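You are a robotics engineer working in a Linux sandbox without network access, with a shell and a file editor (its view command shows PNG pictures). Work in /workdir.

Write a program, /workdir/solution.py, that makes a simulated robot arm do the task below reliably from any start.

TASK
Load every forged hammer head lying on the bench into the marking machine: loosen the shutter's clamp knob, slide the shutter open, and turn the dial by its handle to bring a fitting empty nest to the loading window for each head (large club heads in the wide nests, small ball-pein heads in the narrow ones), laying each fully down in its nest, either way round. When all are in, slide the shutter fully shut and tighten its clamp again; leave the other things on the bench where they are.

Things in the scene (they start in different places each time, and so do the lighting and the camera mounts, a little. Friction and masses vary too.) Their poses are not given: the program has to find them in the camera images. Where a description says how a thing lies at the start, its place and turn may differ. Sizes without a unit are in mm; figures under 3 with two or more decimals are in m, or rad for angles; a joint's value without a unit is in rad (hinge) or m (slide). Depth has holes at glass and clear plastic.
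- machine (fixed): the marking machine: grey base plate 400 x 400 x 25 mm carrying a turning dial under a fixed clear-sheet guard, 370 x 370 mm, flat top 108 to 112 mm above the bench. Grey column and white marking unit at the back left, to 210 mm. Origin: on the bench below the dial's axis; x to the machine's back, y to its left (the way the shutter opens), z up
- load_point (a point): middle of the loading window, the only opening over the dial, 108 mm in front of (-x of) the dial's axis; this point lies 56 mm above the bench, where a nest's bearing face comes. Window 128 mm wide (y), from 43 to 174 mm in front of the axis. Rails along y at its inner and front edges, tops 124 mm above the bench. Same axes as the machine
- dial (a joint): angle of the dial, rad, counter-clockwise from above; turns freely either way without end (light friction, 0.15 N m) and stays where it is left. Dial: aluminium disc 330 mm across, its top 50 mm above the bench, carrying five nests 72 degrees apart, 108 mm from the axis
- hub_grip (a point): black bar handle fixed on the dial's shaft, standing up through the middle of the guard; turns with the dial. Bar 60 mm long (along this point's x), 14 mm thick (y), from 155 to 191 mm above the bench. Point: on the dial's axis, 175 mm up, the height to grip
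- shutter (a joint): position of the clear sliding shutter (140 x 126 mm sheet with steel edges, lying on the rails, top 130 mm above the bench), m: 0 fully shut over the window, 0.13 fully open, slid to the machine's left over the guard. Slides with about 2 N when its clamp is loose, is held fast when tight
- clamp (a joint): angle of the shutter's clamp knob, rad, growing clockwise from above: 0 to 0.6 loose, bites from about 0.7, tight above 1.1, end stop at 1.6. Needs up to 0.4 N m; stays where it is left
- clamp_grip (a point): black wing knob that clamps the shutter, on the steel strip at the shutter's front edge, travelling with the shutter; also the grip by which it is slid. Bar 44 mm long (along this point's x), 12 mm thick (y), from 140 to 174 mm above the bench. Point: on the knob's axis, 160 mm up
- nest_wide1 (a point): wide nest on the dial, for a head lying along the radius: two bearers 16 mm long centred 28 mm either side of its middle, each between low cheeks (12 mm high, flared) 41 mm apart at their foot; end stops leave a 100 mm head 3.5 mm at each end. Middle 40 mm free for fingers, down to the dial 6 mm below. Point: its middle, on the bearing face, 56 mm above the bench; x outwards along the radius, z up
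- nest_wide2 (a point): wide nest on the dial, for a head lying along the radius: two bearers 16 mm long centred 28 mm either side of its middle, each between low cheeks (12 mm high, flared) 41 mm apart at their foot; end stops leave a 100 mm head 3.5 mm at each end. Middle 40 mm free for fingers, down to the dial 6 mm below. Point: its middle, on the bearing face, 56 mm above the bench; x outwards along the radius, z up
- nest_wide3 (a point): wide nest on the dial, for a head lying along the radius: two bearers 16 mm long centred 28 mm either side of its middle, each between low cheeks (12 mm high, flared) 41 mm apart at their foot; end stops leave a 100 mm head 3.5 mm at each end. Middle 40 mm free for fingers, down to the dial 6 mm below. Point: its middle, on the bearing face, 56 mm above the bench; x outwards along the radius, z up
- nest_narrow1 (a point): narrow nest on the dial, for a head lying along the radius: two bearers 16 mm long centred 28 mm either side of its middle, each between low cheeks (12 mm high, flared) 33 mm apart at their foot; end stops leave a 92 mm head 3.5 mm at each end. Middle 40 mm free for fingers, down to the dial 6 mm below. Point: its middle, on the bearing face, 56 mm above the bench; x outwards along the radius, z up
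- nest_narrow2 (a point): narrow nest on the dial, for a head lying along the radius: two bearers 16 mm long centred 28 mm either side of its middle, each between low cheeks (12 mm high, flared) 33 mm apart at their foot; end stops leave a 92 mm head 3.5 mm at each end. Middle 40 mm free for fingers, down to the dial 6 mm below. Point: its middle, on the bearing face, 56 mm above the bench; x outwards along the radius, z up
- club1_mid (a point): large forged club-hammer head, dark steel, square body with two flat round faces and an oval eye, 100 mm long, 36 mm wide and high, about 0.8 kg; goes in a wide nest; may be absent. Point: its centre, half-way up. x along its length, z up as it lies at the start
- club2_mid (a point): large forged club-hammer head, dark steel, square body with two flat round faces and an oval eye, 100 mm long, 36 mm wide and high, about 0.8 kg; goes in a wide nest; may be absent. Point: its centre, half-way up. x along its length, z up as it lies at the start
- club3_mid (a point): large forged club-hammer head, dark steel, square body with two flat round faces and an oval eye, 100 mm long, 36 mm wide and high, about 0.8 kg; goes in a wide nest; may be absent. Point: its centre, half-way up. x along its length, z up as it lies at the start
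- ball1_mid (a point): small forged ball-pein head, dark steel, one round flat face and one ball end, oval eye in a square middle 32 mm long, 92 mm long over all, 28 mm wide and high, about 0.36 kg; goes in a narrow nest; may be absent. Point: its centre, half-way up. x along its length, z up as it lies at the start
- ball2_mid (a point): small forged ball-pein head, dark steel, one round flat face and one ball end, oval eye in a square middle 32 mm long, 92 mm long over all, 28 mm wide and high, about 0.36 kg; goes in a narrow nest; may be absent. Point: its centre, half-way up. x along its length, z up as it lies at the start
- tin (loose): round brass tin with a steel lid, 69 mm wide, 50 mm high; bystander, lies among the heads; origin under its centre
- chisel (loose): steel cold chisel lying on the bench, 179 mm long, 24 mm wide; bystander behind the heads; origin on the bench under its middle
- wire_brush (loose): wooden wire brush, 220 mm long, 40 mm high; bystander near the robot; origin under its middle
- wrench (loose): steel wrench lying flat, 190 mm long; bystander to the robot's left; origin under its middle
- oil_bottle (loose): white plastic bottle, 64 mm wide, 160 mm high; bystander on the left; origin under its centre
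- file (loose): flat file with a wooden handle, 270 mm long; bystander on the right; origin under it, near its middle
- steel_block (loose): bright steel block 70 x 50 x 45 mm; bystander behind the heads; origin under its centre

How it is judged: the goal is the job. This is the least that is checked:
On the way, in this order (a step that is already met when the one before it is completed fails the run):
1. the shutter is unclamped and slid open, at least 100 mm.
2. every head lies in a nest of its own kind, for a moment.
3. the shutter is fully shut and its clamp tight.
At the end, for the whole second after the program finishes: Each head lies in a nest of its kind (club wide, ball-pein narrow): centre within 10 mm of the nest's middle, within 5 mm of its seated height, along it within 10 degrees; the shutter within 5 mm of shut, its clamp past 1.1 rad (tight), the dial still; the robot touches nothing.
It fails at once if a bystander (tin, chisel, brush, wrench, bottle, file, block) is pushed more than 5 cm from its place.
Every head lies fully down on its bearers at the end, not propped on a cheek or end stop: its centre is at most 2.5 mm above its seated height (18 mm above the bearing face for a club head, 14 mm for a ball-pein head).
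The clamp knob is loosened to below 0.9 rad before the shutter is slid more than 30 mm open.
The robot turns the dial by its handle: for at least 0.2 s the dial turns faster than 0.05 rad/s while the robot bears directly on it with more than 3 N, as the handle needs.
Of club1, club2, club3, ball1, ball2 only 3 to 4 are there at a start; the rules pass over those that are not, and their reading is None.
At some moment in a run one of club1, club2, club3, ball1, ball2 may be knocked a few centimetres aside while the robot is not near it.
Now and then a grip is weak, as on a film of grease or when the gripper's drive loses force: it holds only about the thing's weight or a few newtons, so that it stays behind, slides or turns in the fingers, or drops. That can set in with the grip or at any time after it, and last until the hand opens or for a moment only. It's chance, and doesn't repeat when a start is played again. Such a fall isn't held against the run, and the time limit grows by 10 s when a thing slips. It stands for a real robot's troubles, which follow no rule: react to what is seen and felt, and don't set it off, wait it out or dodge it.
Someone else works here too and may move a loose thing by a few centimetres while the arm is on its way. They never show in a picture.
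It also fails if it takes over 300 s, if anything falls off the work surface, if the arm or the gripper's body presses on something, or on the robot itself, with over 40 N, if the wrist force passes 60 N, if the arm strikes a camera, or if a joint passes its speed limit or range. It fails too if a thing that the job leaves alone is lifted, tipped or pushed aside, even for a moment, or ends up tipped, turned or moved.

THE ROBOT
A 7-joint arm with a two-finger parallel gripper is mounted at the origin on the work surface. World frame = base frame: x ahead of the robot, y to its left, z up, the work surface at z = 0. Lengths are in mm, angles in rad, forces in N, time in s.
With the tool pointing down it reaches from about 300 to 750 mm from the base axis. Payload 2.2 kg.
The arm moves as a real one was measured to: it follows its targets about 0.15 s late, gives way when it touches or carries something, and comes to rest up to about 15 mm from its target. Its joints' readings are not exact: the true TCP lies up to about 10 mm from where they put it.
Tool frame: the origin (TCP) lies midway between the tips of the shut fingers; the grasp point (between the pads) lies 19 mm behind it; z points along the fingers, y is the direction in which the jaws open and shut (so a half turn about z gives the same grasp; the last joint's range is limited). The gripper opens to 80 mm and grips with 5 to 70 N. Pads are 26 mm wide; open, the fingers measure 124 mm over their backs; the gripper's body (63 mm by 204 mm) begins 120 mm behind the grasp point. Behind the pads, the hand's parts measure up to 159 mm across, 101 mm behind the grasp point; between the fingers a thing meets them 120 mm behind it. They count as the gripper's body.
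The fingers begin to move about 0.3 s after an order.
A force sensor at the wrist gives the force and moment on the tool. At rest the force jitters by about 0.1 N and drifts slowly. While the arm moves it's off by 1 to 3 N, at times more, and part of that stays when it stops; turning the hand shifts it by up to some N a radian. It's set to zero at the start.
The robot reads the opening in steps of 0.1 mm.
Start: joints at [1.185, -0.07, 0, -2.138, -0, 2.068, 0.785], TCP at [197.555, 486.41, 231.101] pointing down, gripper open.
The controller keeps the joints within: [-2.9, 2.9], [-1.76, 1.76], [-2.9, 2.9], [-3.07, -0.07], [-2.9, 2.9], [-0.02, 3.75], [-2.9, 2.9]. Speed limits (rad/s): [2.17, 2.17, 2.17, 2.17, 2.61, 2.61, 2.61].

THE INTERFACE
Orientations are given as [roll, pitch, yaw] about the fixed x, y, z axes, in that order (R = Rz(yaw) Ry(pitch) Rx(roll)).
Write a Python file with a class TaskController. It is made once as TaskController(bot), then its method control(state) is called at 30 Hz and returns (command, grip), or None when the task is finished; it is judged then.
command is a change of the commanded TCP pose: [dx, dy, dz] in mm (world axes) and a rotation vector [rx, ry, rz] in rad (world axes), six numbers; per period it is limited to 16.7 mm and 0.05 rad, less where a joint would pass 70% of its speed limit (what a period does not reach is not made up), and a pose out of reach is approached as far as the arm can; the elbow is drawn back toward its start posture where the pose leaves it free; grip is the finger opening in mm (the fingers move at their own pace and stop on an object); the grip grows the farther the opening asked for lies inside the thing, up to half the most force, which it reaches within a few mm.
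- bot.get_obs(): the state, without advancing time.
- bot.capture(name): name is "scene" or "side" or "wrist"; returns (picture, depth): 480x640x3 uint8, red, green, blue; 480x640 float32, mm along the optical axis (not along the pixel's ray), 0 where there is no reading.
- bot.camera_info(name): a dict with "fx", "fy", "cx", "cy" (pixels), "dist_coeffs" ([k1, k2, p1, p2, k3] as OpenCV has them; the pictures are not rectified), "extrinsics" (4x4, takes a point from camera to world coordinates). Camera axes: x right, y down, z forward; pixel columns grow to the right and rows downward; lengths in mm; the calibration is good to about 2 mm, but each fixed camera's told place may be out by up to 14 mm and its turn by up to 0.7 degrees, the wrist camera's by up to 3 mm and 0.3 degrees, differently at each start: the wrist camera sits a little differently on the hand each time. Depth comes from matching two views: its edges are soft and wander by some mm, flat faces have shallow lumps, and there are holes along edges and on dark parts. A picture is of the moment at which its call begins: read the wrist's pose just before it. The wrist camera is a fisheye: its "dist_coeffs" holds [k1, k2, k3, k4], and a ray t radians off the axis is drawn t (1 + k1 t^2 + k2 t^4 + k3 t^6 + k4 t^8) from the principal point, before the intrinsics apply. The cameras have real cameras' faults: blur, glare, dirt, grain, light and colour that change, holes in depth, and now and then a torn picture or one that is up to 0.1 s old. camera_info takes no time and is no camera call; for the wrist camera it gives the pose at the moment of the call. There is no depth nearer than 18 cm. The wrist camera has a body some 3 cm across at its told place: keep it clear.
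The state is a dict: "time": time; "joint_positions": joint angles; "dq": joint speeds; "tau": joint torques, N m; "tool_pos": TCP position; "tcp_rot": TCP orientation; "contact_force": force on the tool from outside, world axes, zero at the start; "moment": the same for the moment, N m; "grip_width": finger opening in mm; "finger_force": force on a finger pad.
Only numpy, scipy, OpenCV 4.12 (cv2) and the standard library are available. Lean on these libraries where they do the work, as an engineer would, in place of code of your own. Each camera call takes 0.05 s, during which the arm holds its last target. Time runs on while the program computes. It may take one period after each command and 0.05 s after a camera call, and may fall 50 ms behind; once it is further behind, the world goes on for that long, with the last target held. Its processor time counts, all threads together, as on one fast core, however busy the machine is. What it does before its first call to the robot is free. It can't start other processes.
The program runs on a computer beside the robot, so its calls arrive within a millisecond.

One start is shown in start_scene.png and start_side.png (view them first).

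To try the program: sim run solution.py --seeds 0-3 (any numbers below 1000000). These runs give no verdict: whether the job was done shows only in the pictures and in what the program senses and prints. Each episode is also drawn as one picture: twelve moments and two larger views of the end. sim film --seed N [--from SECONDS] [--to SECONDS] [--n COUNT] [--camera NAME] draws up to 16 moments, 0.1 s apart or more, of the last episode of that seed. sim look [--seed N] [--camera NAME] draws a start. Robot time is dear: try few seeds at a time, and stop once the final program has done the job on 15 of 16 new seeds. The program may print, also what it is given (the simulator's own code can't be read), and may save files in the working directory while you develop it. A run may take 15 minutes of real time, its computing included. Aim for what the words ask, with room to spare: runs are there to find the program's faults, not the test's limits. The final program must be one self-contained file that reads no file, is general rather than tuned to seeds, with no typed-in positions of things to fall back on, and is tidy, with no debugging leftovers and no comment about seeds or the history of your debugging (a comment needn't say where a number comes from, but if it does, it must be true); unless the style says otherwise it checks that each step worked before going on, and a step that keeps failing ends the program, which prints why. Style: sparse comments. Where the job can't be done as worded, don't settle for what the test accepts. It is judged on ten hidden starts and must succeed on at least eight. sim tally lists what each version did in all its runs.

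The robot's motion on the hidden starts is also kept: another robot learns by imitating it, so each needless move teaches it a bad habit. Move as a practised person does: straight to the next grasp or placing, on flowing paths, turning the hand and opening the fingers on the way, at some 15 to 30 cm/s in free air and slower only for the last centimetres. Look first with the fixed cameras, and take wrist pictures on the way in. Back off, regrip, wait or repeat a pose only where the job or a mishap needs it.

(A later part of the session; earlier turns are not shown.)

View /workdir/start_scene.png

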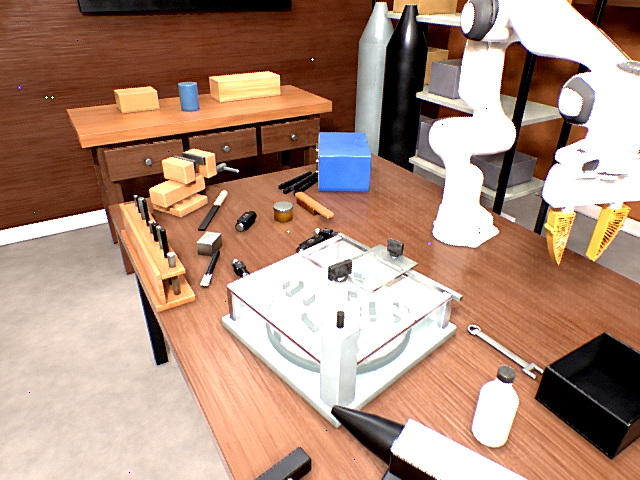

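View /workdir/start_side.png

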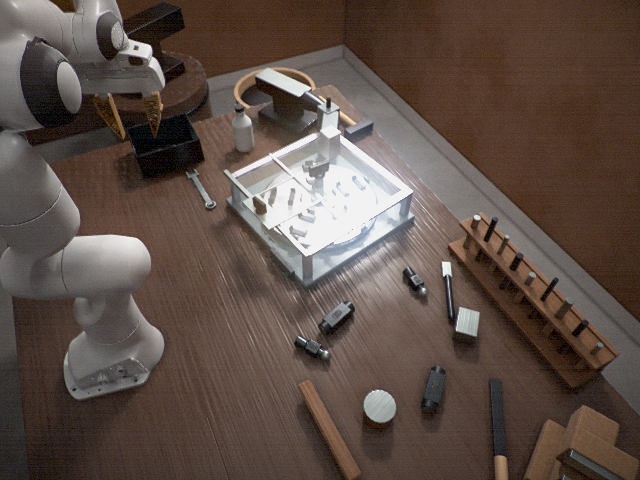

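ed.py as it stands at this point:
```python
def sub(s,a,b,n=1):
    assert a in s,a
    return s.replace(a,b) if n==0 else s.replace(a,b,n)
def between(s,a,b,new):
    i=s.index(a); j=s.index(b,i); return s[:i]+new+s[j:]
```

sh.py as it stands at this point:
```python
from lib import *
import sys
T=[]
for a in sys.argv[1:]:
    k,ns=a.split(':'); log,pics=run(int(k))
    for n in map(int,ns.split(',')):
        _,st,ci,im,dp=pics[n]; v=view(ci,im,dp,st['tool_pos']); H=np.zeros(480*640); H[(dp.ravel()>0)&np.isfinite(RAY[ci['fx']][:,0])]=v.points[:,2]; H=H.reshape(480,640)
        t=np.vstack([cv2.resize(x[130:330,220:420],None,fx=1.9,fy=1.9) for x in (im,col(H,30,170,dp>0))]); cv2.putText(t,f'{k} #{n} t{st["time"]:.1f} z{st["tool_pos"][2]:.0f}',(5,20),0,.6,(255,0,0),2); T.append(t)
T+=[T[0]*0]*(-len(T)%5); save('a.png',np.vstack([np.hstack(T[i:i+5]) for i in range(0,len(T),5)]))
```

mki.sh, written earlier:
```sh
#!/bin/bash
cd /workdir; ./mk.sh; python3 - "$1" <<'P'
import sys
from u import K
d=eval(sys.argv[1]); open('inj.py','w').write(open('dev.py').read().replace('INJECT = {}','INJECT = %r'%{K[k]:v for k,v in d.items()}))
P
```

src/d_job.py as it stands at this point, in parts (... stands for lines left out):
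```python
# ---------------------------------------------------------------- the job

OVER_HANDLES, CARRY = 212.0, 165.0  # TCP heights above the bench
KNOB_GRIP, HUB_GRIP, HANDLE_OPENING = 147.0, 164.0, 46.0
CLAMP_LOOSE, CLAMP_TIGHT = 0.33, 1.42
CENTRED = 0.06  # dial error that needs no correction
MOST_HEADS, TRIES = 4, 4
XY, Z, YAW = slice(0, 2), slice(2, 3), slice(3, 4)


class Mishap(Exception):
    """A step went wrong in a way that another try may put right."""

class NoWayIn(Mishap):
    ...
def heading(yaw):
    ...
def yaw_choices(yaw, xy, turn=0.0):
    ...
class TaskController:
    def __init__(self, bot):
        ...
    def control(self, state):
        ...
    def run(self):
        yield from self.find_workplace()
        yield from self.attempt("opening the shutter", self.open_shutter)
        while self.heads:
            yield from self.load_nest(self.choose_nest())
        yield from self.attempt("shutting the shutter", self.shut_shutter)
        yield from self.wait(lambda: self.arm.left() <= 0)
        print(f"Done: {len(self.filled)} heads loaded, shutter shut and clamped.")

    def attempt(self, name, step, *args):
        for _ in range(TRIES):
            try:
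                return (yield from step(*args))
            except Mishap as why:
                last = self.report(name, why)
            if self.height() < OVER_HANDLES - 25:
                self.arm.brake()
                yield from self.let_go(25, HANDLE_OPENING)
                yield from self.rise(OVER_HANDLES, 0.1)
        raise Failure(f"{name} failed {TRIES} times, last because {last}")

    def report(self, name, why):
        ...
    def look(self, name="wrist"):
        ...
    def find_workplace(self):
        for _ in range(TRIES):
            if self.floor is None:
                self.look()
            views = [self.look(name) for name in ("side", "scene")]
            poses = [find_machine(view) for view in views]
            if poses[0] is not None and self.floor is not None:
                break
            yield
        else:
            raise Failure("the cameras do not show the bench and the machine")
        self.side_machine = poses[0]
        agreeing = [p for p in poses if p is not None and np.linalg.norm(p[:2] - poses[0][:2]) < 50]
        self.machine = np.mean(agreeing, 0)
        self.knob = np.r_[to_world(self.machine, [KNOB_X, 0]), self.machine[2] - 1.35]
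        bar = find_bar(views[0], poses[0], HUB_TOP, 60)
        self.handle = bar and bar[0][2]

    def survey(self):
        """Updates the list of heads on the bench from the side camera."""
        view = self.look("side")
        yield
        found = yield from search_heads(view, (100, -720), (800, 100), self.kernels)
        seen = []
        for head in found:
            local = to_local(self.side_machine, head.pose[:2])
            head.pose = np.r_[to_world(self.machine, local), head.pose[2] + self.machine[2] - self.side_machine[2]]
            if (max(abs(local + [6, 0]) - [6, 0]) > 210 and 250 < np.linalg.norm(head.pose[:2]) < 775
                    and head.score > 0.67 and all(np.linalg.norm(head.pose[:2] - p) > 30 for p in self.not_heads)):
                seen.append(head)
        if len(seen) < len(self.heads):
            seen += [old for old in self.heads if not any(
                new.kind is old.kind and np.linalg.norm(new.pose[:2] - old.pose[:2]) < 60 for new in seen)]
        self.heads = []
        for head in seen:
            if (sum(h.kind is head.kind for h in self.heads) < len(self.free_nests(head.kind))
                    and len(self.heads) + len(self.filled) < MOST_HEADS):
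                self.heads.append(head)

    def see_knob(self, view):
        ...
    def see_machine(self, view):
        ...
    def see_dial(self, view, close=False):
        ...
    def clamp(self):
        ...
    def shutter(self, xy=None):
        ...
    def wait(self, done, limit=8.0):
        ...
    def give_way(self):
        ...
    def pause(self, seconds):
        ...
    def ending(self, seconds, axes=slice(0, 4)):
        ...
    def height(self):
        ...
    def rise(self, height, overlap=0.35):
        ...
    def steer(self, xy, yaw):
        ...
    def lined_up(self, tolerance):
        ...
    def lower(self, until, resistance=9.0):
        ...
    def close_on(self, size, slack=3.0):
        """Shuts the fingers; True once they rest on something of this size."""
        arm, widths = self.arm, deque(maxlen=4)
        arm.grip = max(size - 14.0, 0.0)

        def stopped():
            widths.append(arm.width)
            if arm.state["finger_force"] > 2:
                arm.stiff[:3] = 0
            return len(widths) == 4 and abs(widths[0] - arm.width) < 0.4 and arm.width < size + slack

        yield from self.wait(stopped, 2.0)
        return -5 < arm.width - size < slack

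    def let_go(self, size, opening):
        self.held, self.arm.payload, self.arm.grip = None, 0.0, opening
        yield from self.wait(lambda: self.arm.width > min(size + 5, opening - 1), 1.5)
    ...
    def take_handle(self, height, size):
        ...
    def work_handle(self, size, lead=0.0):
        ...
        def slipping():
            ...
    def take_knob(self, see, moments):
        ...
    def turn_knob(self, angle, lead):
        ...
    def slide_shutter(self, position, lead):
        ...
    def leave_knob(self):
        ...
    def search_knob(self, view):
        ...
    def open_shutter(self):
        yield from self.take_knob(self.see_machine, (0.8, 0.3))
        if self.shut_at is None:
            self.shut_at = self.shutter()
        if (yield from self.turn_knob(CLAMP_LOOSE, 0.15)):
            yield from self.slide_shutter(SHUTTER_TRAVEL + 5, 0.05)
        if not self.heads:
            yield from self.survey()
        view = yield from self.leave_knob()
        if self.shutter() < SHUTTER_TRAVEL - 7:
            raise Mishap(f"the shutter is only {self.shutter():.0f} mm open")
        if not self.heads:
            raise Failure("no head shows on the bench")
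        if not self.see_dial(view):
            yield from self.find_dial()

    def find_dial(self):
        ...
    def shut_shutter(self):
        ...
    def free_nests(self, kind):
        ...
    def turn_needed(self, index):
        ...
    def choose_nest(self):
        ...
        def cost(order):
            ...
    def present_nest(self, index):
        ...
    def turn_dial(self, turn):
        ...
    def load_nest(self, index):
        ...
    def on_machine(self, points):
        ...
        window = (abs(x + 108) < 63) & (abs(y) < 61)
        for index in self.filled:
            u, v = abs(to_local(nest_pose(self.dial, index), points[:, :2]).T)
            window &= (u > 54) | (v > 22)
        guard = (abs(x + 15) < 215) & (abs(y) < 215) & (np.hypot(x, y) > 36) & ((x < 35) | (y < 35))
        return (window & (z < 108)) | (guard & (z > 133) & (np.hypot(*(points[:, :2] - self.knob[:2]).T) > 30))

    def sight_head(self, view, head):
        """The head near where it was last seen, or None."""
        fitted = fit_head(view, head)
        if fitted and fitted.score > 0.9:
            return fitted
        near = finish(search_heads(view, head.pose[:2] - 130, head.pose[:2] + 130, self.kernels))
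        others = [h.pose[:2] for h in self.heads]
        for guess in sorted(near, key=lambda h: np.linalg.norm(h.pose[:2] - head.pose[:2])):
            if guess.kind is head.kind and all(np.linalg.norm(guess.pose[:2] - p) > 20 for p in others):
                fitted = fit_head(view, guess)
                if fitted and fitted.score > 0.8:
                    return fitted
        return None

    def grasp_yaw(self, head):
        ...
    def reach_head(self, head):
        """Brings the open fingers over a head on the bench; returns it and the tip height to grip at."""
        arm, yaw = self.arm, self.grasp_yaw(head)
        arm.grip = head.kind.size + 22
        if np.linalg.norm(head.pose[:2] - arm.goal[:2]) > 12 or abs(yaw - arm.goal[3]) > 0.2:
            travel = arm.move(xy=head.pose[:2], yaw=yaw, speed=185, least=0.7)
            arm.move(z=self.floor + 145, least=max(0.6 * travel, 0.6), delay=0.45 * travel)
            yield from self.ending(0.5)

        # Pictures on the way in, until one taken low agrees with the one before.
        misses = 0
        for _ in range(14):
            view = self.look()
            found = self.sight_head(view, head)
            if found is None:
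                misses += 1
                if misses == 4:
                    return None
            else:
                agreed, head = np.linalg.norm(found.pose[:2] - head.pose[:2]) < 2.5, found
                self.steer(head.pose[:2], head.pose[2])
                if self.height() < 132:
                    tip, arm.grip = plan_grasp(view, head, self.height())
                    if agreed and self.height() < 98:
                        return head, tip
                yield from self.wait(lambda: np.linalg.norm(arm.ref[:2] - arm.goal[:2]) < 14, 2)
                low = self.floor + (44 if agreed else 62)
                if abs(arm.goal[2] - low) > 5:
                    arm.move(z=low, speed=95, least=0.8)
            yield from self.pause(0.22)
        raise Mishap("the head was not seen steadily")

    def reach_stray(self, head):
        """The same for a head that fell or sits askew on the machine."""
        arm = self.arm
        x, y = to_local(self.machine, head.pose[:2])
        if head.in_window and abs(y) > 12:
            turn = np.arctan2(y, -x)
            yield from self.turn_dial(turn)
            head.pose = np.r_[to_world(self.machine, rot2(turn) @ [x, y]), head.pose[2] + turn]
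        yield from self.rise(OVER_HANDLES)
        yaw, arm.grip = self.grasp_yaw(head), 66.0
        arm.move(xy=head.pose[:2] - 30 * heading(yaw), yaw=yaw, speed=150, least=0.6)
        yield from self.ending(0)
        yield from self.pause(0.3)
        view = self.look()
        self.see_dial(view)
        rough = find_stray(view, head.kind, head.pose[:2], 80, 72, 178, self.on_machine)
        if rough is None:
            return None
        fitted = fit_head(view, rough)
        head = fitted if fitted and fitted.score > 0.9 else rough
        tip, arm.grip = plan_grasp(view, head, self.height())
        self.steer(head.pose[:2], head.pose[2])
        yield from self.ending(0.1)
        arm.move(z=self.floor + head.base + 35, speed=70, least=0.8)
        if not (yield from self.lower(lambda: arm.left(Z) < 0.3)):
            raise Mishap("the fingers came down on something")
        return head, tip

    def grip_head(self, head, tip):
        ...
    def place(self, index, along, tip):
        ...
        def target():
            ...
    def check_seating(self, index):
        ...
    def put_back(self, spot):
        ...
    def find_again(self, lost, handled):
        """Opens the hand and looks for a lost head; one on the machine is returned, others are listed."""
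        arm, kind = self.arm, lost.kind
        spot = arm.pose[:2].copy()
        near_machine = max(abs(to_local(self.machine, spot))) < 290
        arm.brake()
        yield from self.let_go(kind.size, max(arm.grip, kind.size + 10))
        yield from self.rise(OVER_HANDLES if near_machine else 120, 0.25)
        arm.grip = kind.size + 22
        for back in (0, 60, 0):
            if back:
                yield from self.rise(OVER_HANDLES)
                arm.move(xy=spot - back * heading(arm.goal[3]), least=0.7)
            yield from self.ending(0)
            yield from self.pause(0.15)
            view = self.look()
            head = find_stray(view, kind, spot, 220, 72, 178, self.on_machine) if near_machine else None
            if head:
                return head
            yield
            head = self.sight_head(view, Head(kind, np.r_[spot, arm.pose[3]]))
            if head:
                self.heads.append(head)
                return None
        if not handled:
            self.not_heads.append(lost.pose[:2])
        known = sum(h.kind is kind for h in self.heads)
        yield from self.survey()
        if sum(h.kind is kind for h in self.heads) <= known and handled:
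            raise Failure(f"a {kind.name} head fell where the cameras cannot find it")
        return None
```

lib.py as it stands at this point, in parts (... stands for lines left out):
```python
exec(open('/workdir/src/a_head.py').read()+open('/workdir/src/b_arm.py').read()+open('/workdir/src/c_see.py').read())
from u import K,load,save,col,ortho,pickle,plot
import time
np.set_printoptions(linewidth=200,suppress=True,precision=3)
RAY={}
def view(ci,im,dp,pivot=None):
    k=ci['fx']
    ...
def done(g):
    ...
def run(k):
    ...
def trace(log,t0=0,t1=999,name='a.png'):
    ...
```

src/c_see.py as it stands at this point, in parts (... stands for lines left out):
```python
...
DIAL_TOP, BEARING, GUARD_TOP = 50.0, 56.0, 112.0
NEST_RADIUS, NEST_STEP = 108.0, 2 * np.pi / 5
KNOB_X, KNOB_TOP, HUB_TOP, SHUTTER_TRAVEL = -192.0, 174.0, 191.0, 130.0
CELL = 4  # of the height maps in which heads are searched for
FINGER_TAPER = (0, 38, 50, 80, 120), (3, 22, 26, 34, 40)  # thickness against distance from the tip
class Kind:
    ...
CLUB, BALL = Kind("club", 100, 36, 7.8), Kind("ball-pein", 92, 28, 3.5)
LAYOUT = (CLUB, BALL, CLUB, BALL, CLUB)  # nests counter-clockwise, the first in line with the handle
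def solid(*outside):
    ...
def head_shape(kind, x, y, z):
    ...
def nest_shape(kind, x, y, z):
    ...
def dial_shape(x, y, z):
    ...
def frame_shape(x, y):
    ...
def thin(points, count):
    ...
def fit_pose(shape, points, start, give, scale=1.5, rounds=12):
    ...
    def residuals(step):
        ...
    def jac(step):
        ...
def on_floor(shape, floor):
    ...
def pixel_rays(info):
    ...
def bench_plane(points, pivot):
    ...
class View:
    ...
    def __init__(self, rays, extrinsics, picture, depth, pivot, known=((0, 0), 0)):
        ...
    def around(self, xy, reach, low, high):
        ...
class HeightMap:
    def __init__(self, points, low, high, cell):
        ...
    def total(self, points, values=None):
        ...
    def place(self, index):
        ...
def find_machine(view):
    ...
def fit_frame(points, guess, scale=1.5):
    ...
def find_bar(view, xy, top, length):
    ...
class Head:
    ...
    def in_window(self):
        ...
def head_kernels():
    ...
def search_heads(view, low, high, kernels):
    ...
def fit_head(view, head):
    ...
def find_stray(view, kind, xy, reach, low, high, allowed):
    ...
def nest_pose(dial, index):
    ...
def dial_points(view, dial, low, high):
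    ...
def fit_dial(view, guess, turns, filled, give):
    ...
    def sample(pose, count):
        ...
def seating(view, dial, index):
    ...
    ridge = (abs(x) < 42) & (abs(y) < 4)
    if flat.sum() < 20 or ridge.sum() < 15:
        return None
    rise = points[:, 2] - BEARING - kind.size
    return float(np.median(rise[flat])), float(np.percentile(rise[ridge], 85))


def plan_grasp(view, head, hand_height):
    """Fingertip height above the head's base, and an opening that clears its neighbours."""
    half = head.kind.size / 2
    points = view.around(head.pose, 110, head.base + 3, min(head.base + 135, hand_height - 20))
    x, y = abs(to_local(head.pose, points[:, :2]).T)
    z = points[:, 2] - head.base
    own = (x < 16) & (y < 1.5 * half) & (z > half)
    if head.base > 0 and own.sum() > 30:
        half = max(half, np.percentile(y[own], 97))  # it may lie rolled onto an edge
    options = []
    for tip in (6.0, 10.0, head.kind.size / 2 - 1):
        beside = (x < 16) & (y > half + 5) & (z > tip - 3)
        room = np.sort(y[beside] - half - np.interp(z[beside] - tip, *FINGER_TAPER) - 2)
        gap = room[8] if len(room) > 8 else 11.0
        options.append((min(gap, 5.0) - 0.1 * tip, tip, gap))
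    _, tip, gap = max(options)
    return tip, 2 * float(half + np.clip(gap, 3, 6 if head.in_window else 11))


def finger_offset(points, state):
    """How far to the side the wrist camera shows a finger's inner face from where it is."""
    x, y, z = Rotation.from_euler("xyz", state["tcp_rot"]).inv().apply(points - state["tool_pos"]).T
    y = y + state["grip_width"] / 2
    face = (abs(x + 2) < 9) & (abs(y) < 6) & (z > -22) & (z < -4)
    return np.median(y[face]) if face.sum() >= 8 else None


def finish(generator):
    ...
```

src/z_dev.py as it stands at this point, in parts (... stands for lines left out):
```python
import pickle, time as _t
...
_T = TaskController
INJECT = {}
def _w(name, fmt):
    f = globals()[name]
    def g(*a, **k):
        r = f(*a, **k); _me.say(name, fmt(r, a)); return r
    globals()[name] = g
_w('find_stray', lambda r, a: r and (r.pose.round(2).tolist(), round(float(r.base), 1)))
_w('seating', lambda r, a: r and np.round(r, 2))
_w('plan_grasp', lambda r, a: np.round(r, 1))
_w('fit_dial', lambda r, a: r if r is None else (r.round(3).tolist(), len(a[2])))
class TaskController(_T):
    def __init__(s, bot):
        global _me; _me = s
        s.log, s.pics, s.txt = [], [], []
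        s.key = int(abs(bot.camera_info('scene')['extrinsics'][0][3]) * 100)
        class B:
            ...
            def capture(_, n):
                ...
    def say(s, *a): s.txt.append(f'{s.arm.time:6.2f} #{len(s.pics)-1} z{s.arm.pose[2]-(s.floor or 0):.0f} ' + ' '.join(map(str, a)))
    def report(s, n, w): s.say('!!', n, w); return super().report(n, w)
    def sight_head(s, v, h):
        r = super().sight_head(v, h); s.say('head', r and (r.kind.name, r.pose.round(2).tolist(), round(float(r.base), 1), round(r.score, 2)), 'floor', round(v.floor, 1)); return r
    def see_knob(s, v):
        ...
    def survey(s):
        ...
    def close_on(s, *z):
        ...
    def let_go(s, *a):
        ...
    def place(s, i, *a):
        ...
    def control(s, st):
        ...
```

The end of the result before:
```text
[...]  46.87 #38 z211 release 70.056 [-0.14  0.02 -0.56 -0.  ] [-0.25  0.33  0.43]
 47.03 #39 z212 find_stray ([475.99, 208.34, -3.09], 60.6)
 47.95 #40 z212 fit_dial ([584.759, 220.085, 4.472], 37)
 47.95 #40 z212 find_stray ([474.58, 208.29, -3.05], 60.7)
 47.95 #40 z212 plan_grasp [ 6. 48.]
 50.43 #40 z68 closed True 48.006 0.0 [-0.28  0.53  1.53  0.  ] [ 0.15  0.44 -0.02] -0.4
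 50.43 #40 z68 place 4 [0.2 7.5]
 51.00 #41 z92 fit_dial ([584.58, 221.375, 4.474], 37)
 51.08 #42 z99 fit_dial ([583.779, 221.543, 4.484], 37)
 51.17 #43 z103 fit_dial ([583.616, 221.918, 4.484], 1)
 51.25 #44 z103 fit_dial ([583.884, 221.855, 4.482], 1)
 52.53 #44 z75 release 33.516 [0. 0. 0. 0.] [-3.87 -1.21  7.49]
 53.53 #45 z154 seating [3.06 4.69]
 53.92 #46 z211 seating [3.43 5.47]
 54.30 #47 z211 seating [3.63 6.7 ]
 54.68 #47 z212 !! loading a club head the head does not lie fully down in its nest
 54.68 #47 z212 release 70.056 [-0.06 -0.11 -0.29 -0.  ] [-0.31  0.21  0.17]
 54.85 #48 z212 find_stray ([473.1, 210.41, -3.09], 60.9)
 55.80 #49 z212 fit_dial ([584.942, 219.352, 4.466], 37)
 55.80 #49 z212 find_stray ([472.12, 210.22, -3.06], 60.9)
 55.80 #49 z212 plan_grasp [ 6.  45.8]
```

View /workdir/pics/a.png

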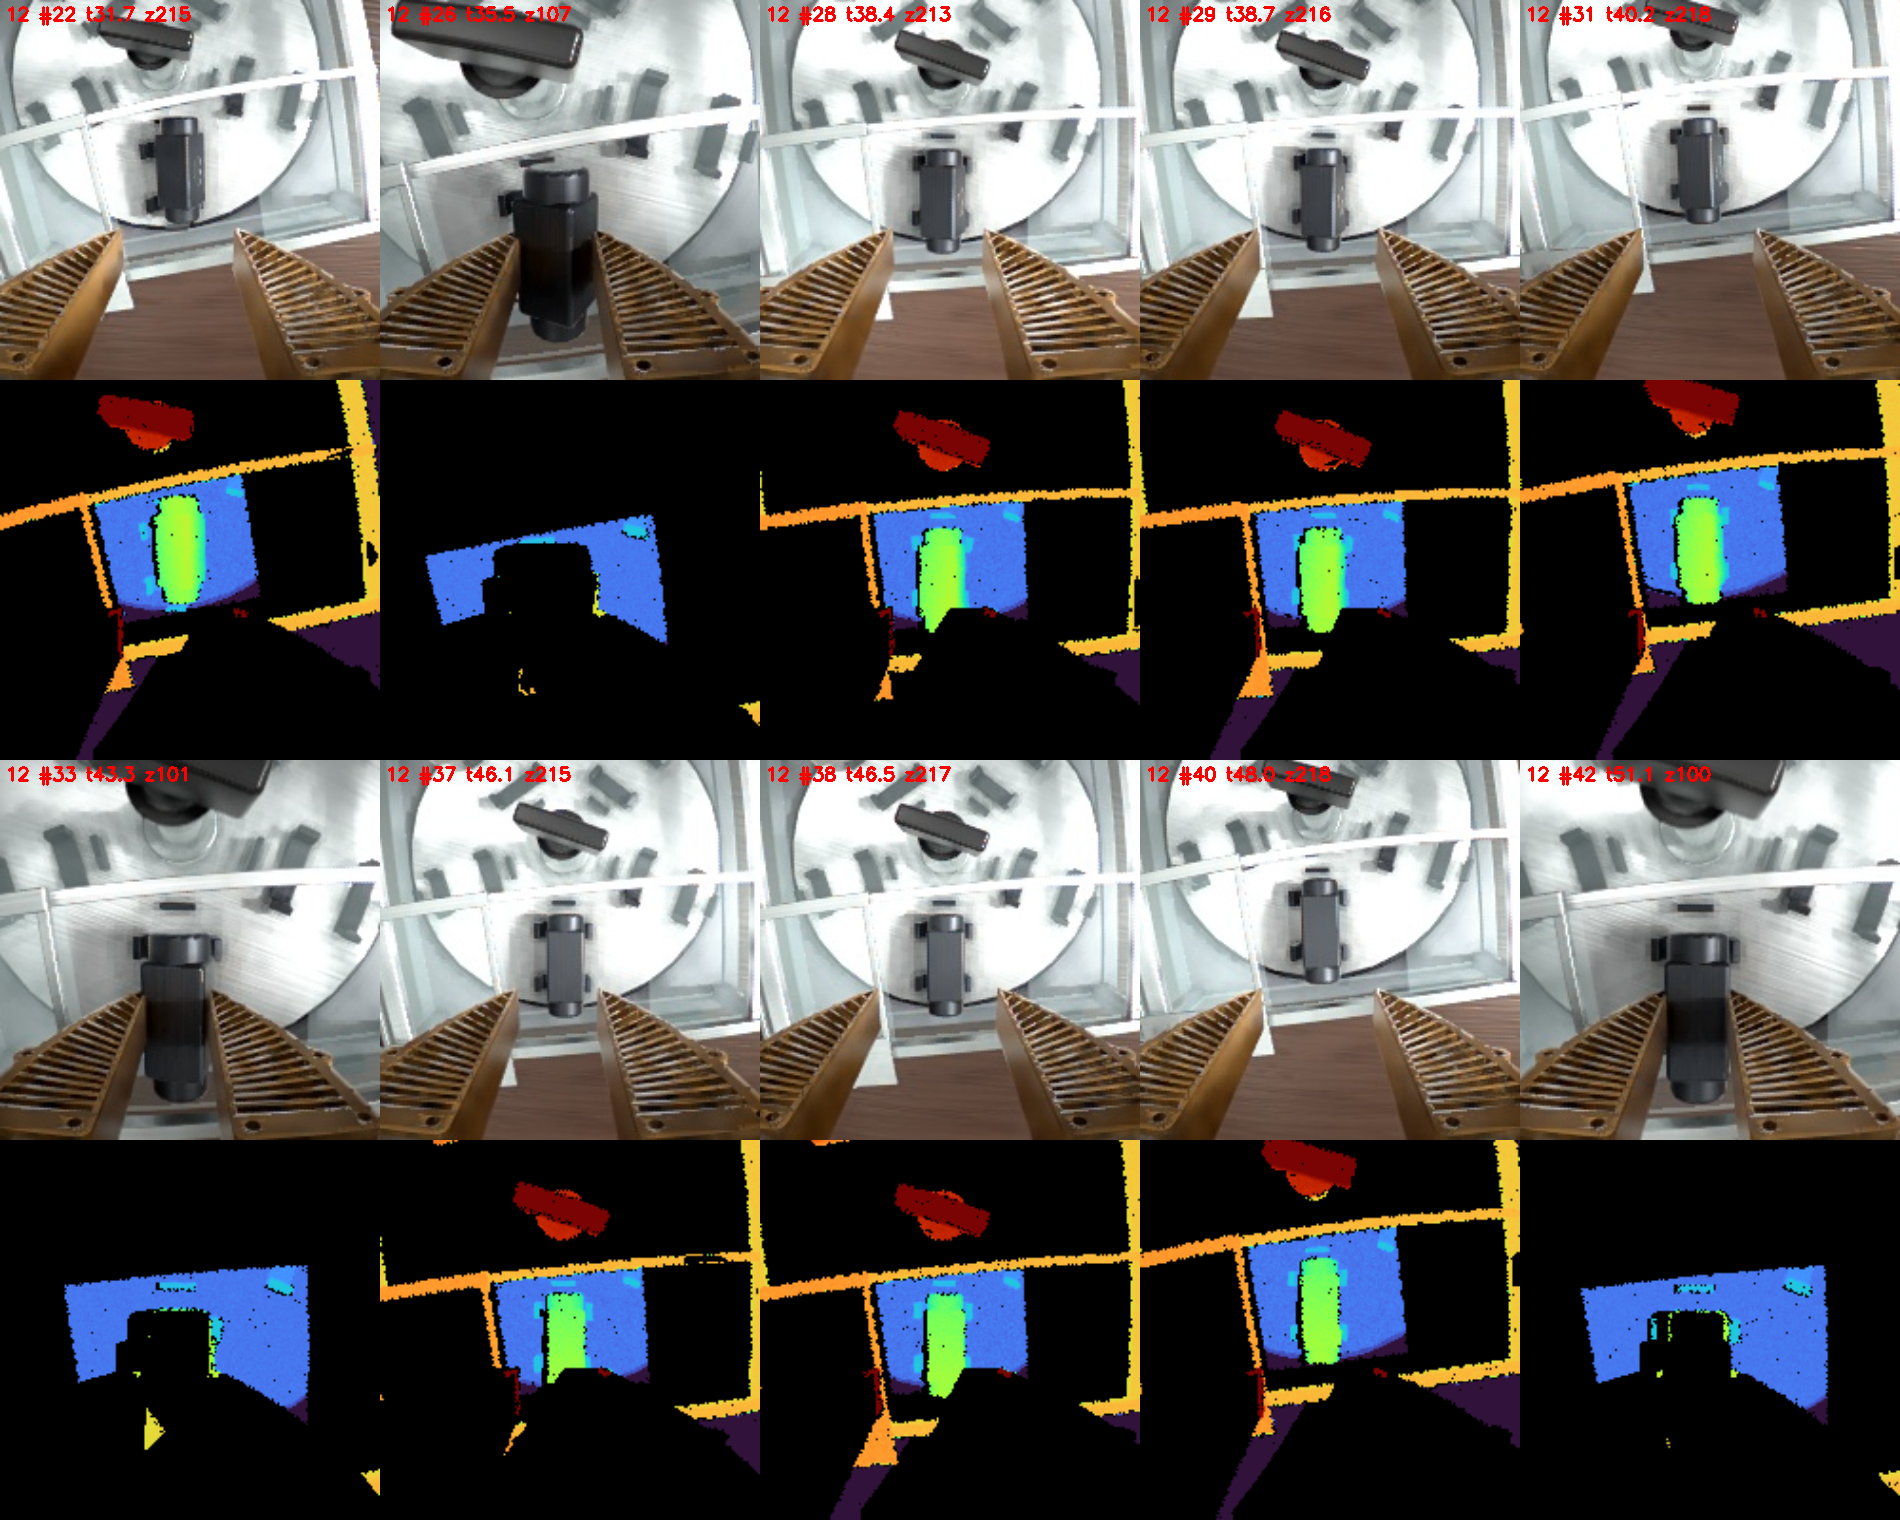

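```bash
cd /workdir; python3 - <<'E'
from ed import *
s=open('src/d_job.py').read()
s=between(s,'            if arm.state["finger_force"] > 2:','        yield from self.wait(stopped','''            touching = arm.state["finger_force"] > 2
            if touching:
                arm.stiff[:3] = 0
            return len(widths) == 4 and abs(widths[0] - arm.width) < 0.4 and (touching or arm.width < size - 5)

''')
s=sub(s,'''        yield from self.attempt("shutting''','''        if len(self.filled) < FEWEST_HEADS:
            raise Failure(f"only {len(self.filled)} heads could be found")
        yield from self.attempt("shutting''')
s=sub(s,"MOST_HEADS, TRIES = 4, 4","FEWEST_HEADS, MOST_HEADS = 3, 4\nTRIES = 4")
s=sub(s,'''        if not self.heads:
            yield from self.survey()
        view = yield from self.leave_knob()''','''        for _ in range(TRIES):
            if len(self.heads) < FEWEST_HEADS:
                yield from self.survey()
        view = yield from self.leave_knob()''')
s=sub(s,'''        if not self.heads:
            raise Failure("no head shows on the bench")
''','')
open('src/d_job.py','w').write(s)
E
./mki.sh "{12:[('drop',-170),('drop',-15),('off',6)],14:[('off',6),('off',-9),('drop',-200)],15:[('drop',-340),('drop',-120)]}"; sim run inj.py --seeds 12-12; sim run inj.py --seeds 14-15
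```

```text
seed 12: ran (120.73 s, 0.5 s of it while the program computed)
  peaks (forces smoothed over 0.04 s; joint_speed as a share of its limit): {'wrist_N': 14.42, 'joint_speed': 0.56}; upsets: ['club2 knocked at 16.7 s']
  printed:
        21.96 #12 z167 INJECT ('drop', -170)
        22.31 #13 z168 WEAK 0.0 36.540000000000006 [-103.71  -71.32] club
    22.7 s, loading a club head: the head slipped out of the fingers
    33.3 s, loading a club head: the nest is too far to the side of the window
        33.76 #18 z100 INJECT ('drop', -15)
        34.09 #18 z171 WEAK 13.2 46.746 [-92.66  -2.77] club
    34.5 s, loading a club head: the head slipped out of the fingers
        39.73 #20 z67 INJECT ('off', 6)
    39.7 s, loading a club head: the nest is too far to the side of the window
        40.16 #20 z85 WEAK 3.4 38.052 [-90.16  -8.22] club
    Done: 4 heads loaded, shutter shut and clamped.
    key 108184
seed 12 drawn, picture: /workdir/pics/film_55_12.png
1 run
seed 14: ran (69.93 s, 0.37 s of it while the program computed)
  peaks (forces smoothed over 0.04 s; joint_speed as a share of its limit): {'wrist_N': 19.74, 'joint_speed': 0.55}; upsets: ['ball2 knocked at 52.5 s']
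  printed:
        16.46 #12 z5 INJECT ('off', 6)
    23.0 s, loading a club head: the head does not lie fully down in its nest
        27.11 #21 z66 INJECT ('off', -9)
        27.84 #23 z100 INJECT ('drop', -200)
        28.18 #25 z101 WEAK 7.5 35.532000000000004 [-111.37   -1.9 ] club
    Done: 3 heads loaded, shutter shut and clamped.
    key 109327
seed 15: ran (34.43 s, 0.29 s of it while the program computed)
  peaks (forces smoothed over 0.04 s; joint_speed as a share of its limit): {'wrist_N': 11.48, 'joint_speed': 0.55}
  printed:
        14.12 #10 z165 INJECT ('drop', -340)
        14.45 #10 z166 WEAK 8.2 35.532000000000004 [ -96.27 -236.36] club
        14.85 #10 z173 INJECT ('drop', -120)
    14.8 s, loading a club head: the head slipped out of the fingers
    20.9 s, loading a club head: the fingers did not close on the head
    23.1 s, loading a club head: the fingers did not close on the head
    25.3 s, loading a club head: the fingers did not close on the head
    27.6 s, loading a club head: the fingers did not close on the head
    29.8 s, loading a club head: the fingers did not close on the head
    32.0 s, loading a club head: the fingers did not close on the head
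    Stopped: loading a club head kept failing, last because the fingers did not close on the head.
    key 107610
seed 14 drawn, picture: /workdir/pics/film_57_14.png
seed 15 drawn, picture: /workdir/pics/film_57_15.png
2 run
```

```bash
cd /workdir; awk '$1>14 && $1<24' d/r_107610.txt; awk '$1>27 && $1<31' d/r_109327.txt; python3 sh.py 15:11,12,13,14,15
```

View /workdir/pics/a.png

```text
 14.12 #10 z165 INJECT ('drop', -340)
 14.45 #10 z166 WEAK 8.2 35.532000000000004 [ -96.27 -236.36] club
 14.85 #10 z173 INJECT ('drop', -120)
 14.85 #10 z173 !! loading a club head the head slipped out of the fingers
 14.85 #10 z173 release 27.720000000000002 [ 16.42 -48.37   7.74  -0.14] [ 0.33 -1.06  1.04]
 16.18 #11 z212 find_stray None
 16.27 #11 z212 head None floor 5.6
 17.13 #12 z214 find_stray None
 17.22 #12 z214 head None floor 5.5
 17.38 #13 z214 find_stray None
 17.47 #13 z214 head None floor 5.6
 17.75 #14 z213 survey [('b', [497.5, -245.0, 0.3], 0.91), ('c', [563.6, -382.0, 1.9], 0.84), ('c', [626.7, -166.9, 1.2], 0.67)]
 19.02 #15 z192 head ('club', [624.22, -177.31, 1.2], 0.0, 0.98) floor 6.1
 19.43 #16 z146 head ('club', [624.58, -177.27, 1.18], 0.0, 0.99) floor 6.4
 19.68 #17 z119 head ('club', [624.89, -176.92, 1.18], 0.0, 0.99) floor 6.3
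 19.68 #17 z119 plan_grasp [17. 42.]
 19.93 #18 z76 head ('club', [624.93, -176.78, 1.18], 0.0, 1.0) floor 6.4
 19.93 #18 z76 plan_grasp [17. 42.]
 20.85 #18 z23 closed False 41.958000000000006 2.5 [ 2.98 -0.95  6.08  0.  ] [ 2.13 -0.44  4.77] -2.9
 20.85 #18 z23 !! loading a club head the fingers did not close on the head
 20.85 #18 z23 release 41.958000000000006 [ 2.98 -0.95  6.08  0.  ] [ 2.13 -0.44  4.77]
 21.77 #19 z118 head ('club', [624.76, -176.95, 1.18], 0.0, 1.0) floor 6.3
 21.77 #20 z117 head ('club', [624.86, -176.83, 1.18], 0.0, 1.0) floor 6.5
 21.77 #20 z117 plan_grasp [17. 42.]
 22.02 #21 z118 head ('club', [625.16, -176.8, 1.19], 0.0, 1.0) floor 6.4
 22.02 #21 z118 plan_grasp [17. 42.]
 22.27 #22 z91 head ('club', [624.8, -176.71, 1.18], 0.0, 0.99) floor 6.4
 22.27 #22 z91 plan_grasp [17. 42.]
 23.08 #22 z22 closed False 41.958000000000006 2.9 [ 3.45 -1.31  5.33 -0.  ] [ 1.9  -0.32  5.48] -2.9
 23.08 #22 z22 !! loading a club head the fingers did not close on the head
 23.08 #22 z22 release 41.958000000000006 [ 3.45 -1.31  5.33 -0.  ] [ 1.9  -0.32  5.48]
 27.11 #21 z66 closed True 34.272 35.0 [ 0.18  1.05 -0.84  0.  ] [-0.19  0.7   0.75] 0.5
 27.11 #21 z66 INJECT ('off', -9)
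 27.11 #21 z66 place 0 [-9.4  5.2]
 27.68 #22 z94 fit_dial ([612.304, 168.735, 3.404], 37)
 27.76 #23 z100 fit_dial ([612.305, 168.626, 3.4], 37)
 27.84 #23 z100 INJECT ('drop', -200)
 27.84 #24 z101 fit_dial ([612.332, 168.518, 3.4], 1)
 27.93 #25 z101 fit_dial ([612.344, 168.529, 3.4], 1)
 28.18 #25 z101 WEAK 7.5 35.532000000000004 [-111.37   -1.9 ] club
 28.91 #25 z86 release 33.012 [0. 0. 0. 0.] [-3.11 -1.78 14.56]
 29.88 #26 z156 seating [-0.    0.69]
 29.88 #26 z156 fit_dial ([612.35, 168.621, 3.4], 37)
```

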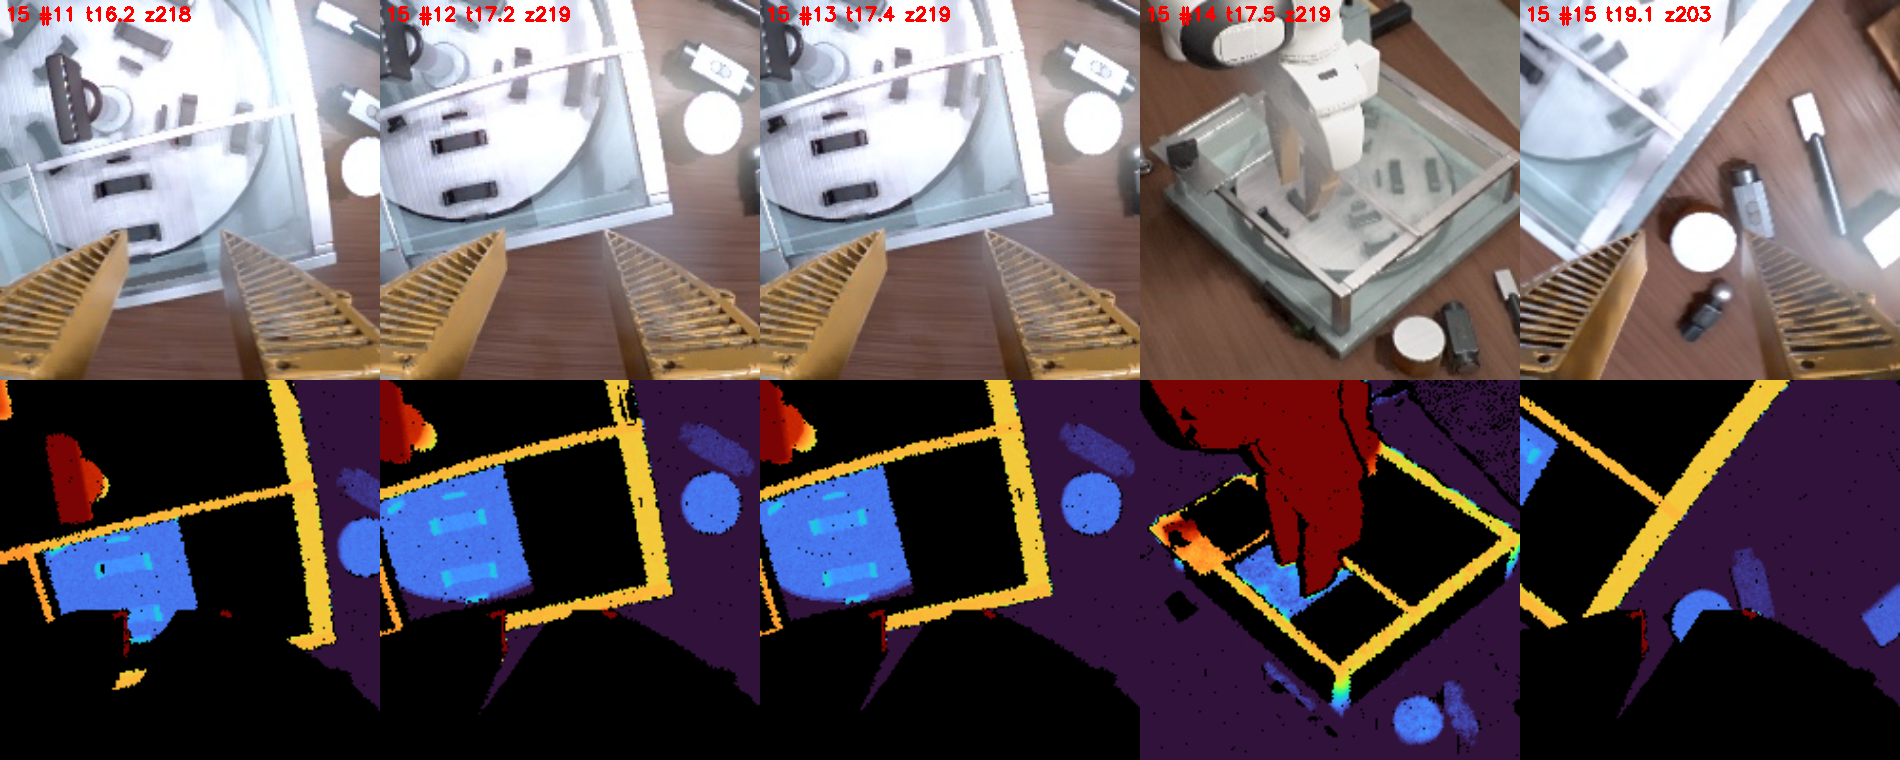

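```bash
cd /workdir; python3 - <<'E'
from ed import *
s=open('src/c_see.py').read()
s=between(s,"def plan_grasp","def finger_offset",'''def surroundings(view, head, hand_height):
    """Raised points round a head, in its frame, and its half width as it lies."""
    half = head.kind.size / 2
    points = view.around(head.pose, 160, head.base + 3.5, min(head.base + 135, hand_height - 20))
    points = np.c_[to_local(head.pose, points[:, :2]), points[:, 2] - head.base]
    x, y, z = abs(points.T)
    middle = (x < 16) & (y < 1.5 * half) & (z > half)
    if head.base and middle.sum() > 30:
        half = max(half, np.percentile(y[middle], 97))  # it may lie rolled onto an edge
    return points[(y > half + 5) | (x > head.kind.length / 2 + 6)], half


def finger_room(points, half, tip, at=(0, 0)):
    """Gap that each finger can keep from a head without touching anything else."""
    beside = points[(abs(points[:, 0] - at[0]) < 16) & (points[:, 2] > tip - 3)]
    room = abs(beside[:, 1] - at[1]) - half - np.interp(beside[:, 2] - tip, *FINGER_TAPER) - 1.5
    return min(np.partition(room, 12)[12], 11.0) if len(room) > 12 else 11.0


def plan_grasp(points, half, along=0.0):
    """Fingertip height above the head's base, and the gap to keep on either side."""
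    options = [(tip, finger_room(points, half, tip, (along, 0))) for tip in (6.0, 10.0, min(half - 1, 17))]
    return max(options, key=lambda o: min(o[1], 5) - 0.1 * o[0])


def plan_freeing(points, kind):
    """Where along a hemmed-in head to take it and how far to draw it to get at its middle, or None."""
    half, options = kind.size / 2, []
    for along in (-30, -18, 18, 30) if kind is CLUB else (-30, 30):
        tip, gap = plan_grasp(points, half, along)
        if gap < 2:
            continue
        for shift in np.array([(50, 0), (50, 30), (50, -30), (0, 35), (0, -35)]) * np.sign(along):
            blocked = any(finger_room(points, half, tip, at + [along, 0]) < -1.5
                          or np.all(abs(points[:, :2] - at) < [kind.length / 2 + 2, half + 1], 1).sum() > 12
                          for at in np.outer([0.33, 0.66, 1], shift))
            after = finger_room(points, half, 6, shift)
            if not blocked and after > 3:
                options.append((min(gap, 6) + min(after, 8), along, tip, gap, shift))
    return max(options, key=lambda o: o[0])[1:] if options else None


''')
open('src/c_see.py','w').write(s)

s=open('src/d_job.py').read()
s=between(s,"        misses = 0\n","    def reach_stray",'''        misses, around = 0, []
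        for _ in range(20):
            view = self.look()
            found = self.sight_head(view, head)
            if found is None:
                misses += 1
                if misses == 4:
                    return None
            else:
                shift = np.linalg.norm(found.pose[:2] - head.pose[:2])
                found.pose[2] = head.pose[2] + wrap(found.pose[2] - head.pose[2], np.pi)
                head = found
                self.steer(head.pose[:2], head.pose[2])
                points, half = surroundings(view, head, self.height())
                around = (around[-3:] if shift < 8 else []) + [points]
                tip, gap = plan_grasp(np.vstack(around), half)
                freeing = gap < 1 and shift < 2.5 and plan_freeing(np.vstack(around), head.kind)
                if freeing:
                    yield from self.draw_clear(head, *freeing)
                    around = []
                    continue
                if self.height() < 132:
                    arm.grip = 2 * (half + max(gap, 3))
                if shift < 2.5 and self.height() < 98:
                    return head, tip
                yield from self.wait(lambda: np.linalg.norm(arm.ref[:2] - arm.goal[:2]) < 14, 2)
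                low = self.floor + (44 if shift < 2.5 and gap >= 1 else 66)
                if abs(arm.goal[2] - low) > 5:
                    arm.move(z=low, speed=95, least=0.8)
            yield from self.pause(0.22)
        raise Mishap("the head was not seen steadily")

    def draw_clear(self, head, along, tip, gap, shift):
        """Takes a hemmed-in head by its free end and draws it into the open."""
        arm, size = self.arm, head.kind.size
        self.report(f"loading a {head.kind.name} head", "no room for the fingers, drawing it clear")
        arm.grip = size + 2 * max(gap, 3)
        self.steer(to_world(head.pose, [along, 0]), head.pose[2])
        yield from self.wait(lambda: arm.left(XY) <= 0 and arm.width < arm.grip + 3, 2)
        arm.move(z=self.floor + tip, speed=70, least=0.9)
        if not ((yield from self.lower(lambda: arm.left(Z) < 0.1)) and (yield from self.close_on(size - 2, 5))):
            raise Mishap("the head's free end could not be gripped")
        arm.stiff[:2] = 1
        arm.move(xy=to_world(head.pose, shift + [along, 0]), least=1.0)
        yield from self.ending(0)
        yield from self.let_go(size - 2, size + 10)
        head.pose[:2] = to_world(head.pose, shift)
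        yield from self.rise(105, 0.3)
        arm.move(xy=head.pose[:2], least=0.5)
        yield from self.ending(0)

''')
s=sub(s,"        tip, arm.grip = plan_grasp(view, head, self.height())\n","""        points, half = surroundings(view, head, self.height())
        tip, gap = plan_grasp(points, half)
        arm.grip = 2 * (half + np.clip(gap, 4, 6 if head.in_window else 11))
""")
s=sub(s,"        arm.grip = max(size - 14.0, 0.0)\n","        arm.grip, begun = max(size - 14.0, 0.0), arm.time + 0.4\n")
s=sub(s,"return len(widths) == 4 and abs(widths[0] - arm.width) < 0.4 and (touching or arm.width < size - 5)","return arm.time > begun and abs(widths[0] - arm.width) < 0.4 and (touching or arm.width < size - 5)")
s=sub(s,"\n                    and head.score > 0.67 and all(","\n                    and all(")
s=sub(s,"    def sight_head(self, view, head):","    def sight_head(self, view, head, reach=130):")
s=sub(s,"head.pose[:2] - 130, head.pose[:2] + 130","head.pose[:2] - reach, head.pose[:2] + reach")
s=sub(s,"Head(kind, np.r_[spot, arm.pose[3]]))","Head(kind, np.r_[spot, arm.pose[3]]), 220)")
s=sub(s,"for back in (0, 60, 0):","for back in (0, 60):")
s=sub(s,"            if guess.kind is head.kind and all(","            if guess.kind is head.kind and self.on_bench(guess) and all(")
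s=between(s,"            if (max(abs(local + [6, 0])","                seen.append","            if self.on_bench(head) and all(np.linalg.norm(head.pose[:2] - p) > 30 for p in self.not_heads):\n")
s=sub(s,"    def survey(self):",'''    def on_bench(self, head):
        """Within reach, and not a part of the machine's base."""
        x, y = to_local(self.machine, head.pose[:2])
        return max(abs(x + 8) - 8, abs(y)) > 210 and 250 < np.linalg.norm(head.pose[:2]) < 775

    def survey(self):''')
open('src/d_job.py','w').write(s)
s=open('src/z_dev.py').read()
s=s.replace("def sight_head(s, v, h):","def sight_head(s, v, *h):").replace("sight_head(v, h)","sight_head(v, *h)").replace("_w('plan_grasp', lambda r, a: np.round(r, 1))","_w('plan_grasp', lambda r, a: np.round(r, 1)); _w('plan_freeing', lambda r, a: r)")
open('src/z_dev.py','w').write(s)
E
./mki.sh "{15:[('drop',-340)],16:[('drop',-330)],22:[('drop',-400)]}"; sim run inj.py --seeds 15-16;sim run inj.py --seeds 22-22; awk '$1>14 && $1<32' d/r_107610.txt
```

```text
seed 15: ran (70.74 s, 0.39 s of it while the program computed)
  peaks (forces smoothed over 0.04 s; joint_speed as a share of its limit): {'wrist_N': 12.45, 'joint_speed': 0.56}; upsets: ['ball2 knocked at 44.6 s']
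  printed:
        14.12 #10 z165 INJECT ('drop', -340)
        14.46 #10 z166 WEAK 8.2 35.532000000000004 [ -96.04 -237.04] club
    14.9 s, loading a club head: the head slipped out of the fingers
    17.9 s, loading a club head: no room for the fingers, drawing it clear
        53.33 #38 z5 WEAK 23.5 34.65 [-168.17 -488.35] club
    53.7 s, loading a club head: the head slipped out of the fingers
    Done: 3 heads loaded, shutter shut and clamped.
    key 107610
seed 16: ran (24.75 s, 0.25 s of it while the program computed)
  peaks (forces smoothed over 0.04 s; joint_speed as a share of its limit): {'wrist_N': 8.46, 'joint_speed': 0.54}; upsets: ['club1 was moved 20 mm at 14.7 s']
  printed:
        19.88 #12 z166 INJECT ('drop', -330)
        20.21 #12 z166 WEAK 8.7 27.216 [-252.72 -235.09] ball-pein
    20.6 s, loading a ball-pein head: the head slipped out of the fingers
    Stopped: a ball-pein head fell where the cameras cannot find it.
    key 110347
seed 15 drawn, picture: /workdir/pics/film_59_15.png
seed 16 drawn, picture: /workdir/pics/film_59_16.png
2 run
seed 22: ran (51.88 s, 0.68 s of it while the program computed)
  peaks (forces smoothed over 0.04 s; joint_speed as a share of its limit): {'wrist_N': 5.73, 'joint_speed': 0.53}
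  printed:
        17.31 #12 z104 INJECT ('drop', -400)
        17.64 #12 z166 WEAK 9.8 27.216 [-263.91 -272.61] ball-pein
    18.1 s, loading a ball-pein head: the head slipped out of the fingers
    20.4 s, loading a ball-pein head: no room for the fingers, drawing it clear
    23.5 s, loading a ball-pein head: the head's free end could not be gripped
    25.5 s, loading a ball-pein head: no room for the fingers, drawing it clear
    28.6 s, loading a ball-pein head: the head's free end could not be gripped
    30.6 s, loading a ball-pein head: no room for the fingers, drawing it clear
    33.7 s, loading a ball-pein head: the head's free end could not be gripped
    35.6 s, loading a ball-pein head: no room for the fingers, drawing it clear
    38.7 s, loading a ball-pein head: the head's free end could not be gripped
    40.7 s, loading a ball-pein head: no room for the fingers, drawing it clear
    43.8 s, loading a ball-pein head: the head's free end could not be gripped
    45.7 s, loading a ball-pein head: no room for the fingers, drawing it clear
    48.9 s, loading a ball-pein head: the head's free end could not be gripped
    Stopped: loading a ball-pein head kept failing, last because the head's free end could not be gripped.
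    key 108490
seed 22 drawn, picture: /workdir/pics/film_60_22.png
1 run
 14.12 #10 z165 INJECT ('drop', -340)
 14.46 #10 z166 WEAK 8.2 35.532000000000004 [ -96.04 -237.04] club
 14.86 #10 z173 !! loading a club head the head slipped out of the fingers
 14.86 #10 z173 release 27.720000000000002 [ 16.4  -48.47   7.64  -0.14] [ 0.45 -0.75  0.78]
 16.23 #11 z212 find_stray None
 16.31 #11 z212 head ('club', [629.88, -182.59, 1.06], 0.0, 0.93) floor 5.7
 17.54 #12 z193 head ('club', [629.95, -184.2, 1.06], 0.0, 0.98) floor 6.0
 17.54 #12 z193 plan_grasp [17.   7.2]
 17.89 #13 z153 head ('club', [630.59, -184.09, 1.04], 0.0, 0.99) floor 6.3
 17.89 #13 z153 plan_grasp [17.  -2.4]
 17.89 #13 z153 plan_grasp [17.  -3.1]
 17.89 #13 z153 plan_grasp [17.  -3.5]
 17.89 #13 z153 plan_grasp [17.   6.6]
 17.89 #13 z153 plan_grasp [ 6. 11.]
 17.89 #13 z153 plan_freeing (18, 17.0, np.float64(6.573664001748561), array([50,  0]))
 17.89 #13 z153 !! loading a club head no room for the fingers, drawing it clear
 19.74 #13 z16 closed True 33.894 34.9 [ 0.16 -0.84 -0.84  0.  ] [-0.05  0.13  0.19] -2.8
 20.74 #13 z16 release 33.894 [-2.83 -5.54 -0.71  0.  ] [-1.77 -3.4   0.21]
 22.01 #14 z103 head ('club', [654.6, -142.24, 1.04], 0.0, 0.99) floor 6.6
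 22.01 #14 z103 plan_grasp [ 6. 11.]
 22.26 #15 z103 head ('club', [654.71, -142.47, 1.04], 0.0, 1.0) floor 6.4
 22.26 #15 z103 plan_grasp [ 6. 11.]
 22.51 #16 z83 head ('club', [654.9, -142.41, 1.04], 0.0, 0.99) floor 6.3
 22.51 #16 z83 plan_grasp [ 6. 11.]
 23.93 #16 z5 closed True 34.146 35.0 [ 0.87  0.82 -1.32 -0.  ] [ 1.3   0.08 -1.51] -2.8
 23.93 #16 z5 place 0 [-1.1  4.7]
 25.62 #17 z167 fit_dial ([609.927, 124.347, -2.932], 37)
 25.81 #18 z168 fit_dial ([608.417, 124.204, -2.92], 37)
 26.49 #19 z129 fit_dial ([609.494, 124.302, -2.933], 1)
 26.68 #20 z104 fit_dial ([609.309, 124.904, -2.934], 1)
 27.62 #20 z60 release 34.146 [ 0.22  0.37  0.9  -0.  ] [-1.05 -0.98 -2.64]
 28.69 #21 z153 seating [0.01 0.83]
 28.69 #21 z153 fit_dial ([609.146, 125.152, -2.936], 37)
 30.98 #21 z164 closed True 11.969999999999999 35.0 [ 0.32 -0.94 -0.46  0.  ] [ 0.45 -0.41  0.29] -2.8
 31.79 #22 z164 survey [('b', [492.8, -248.6, 0.3], 0.87), ('c', [562.7, -377.8, 1.9], 0.79)]
```

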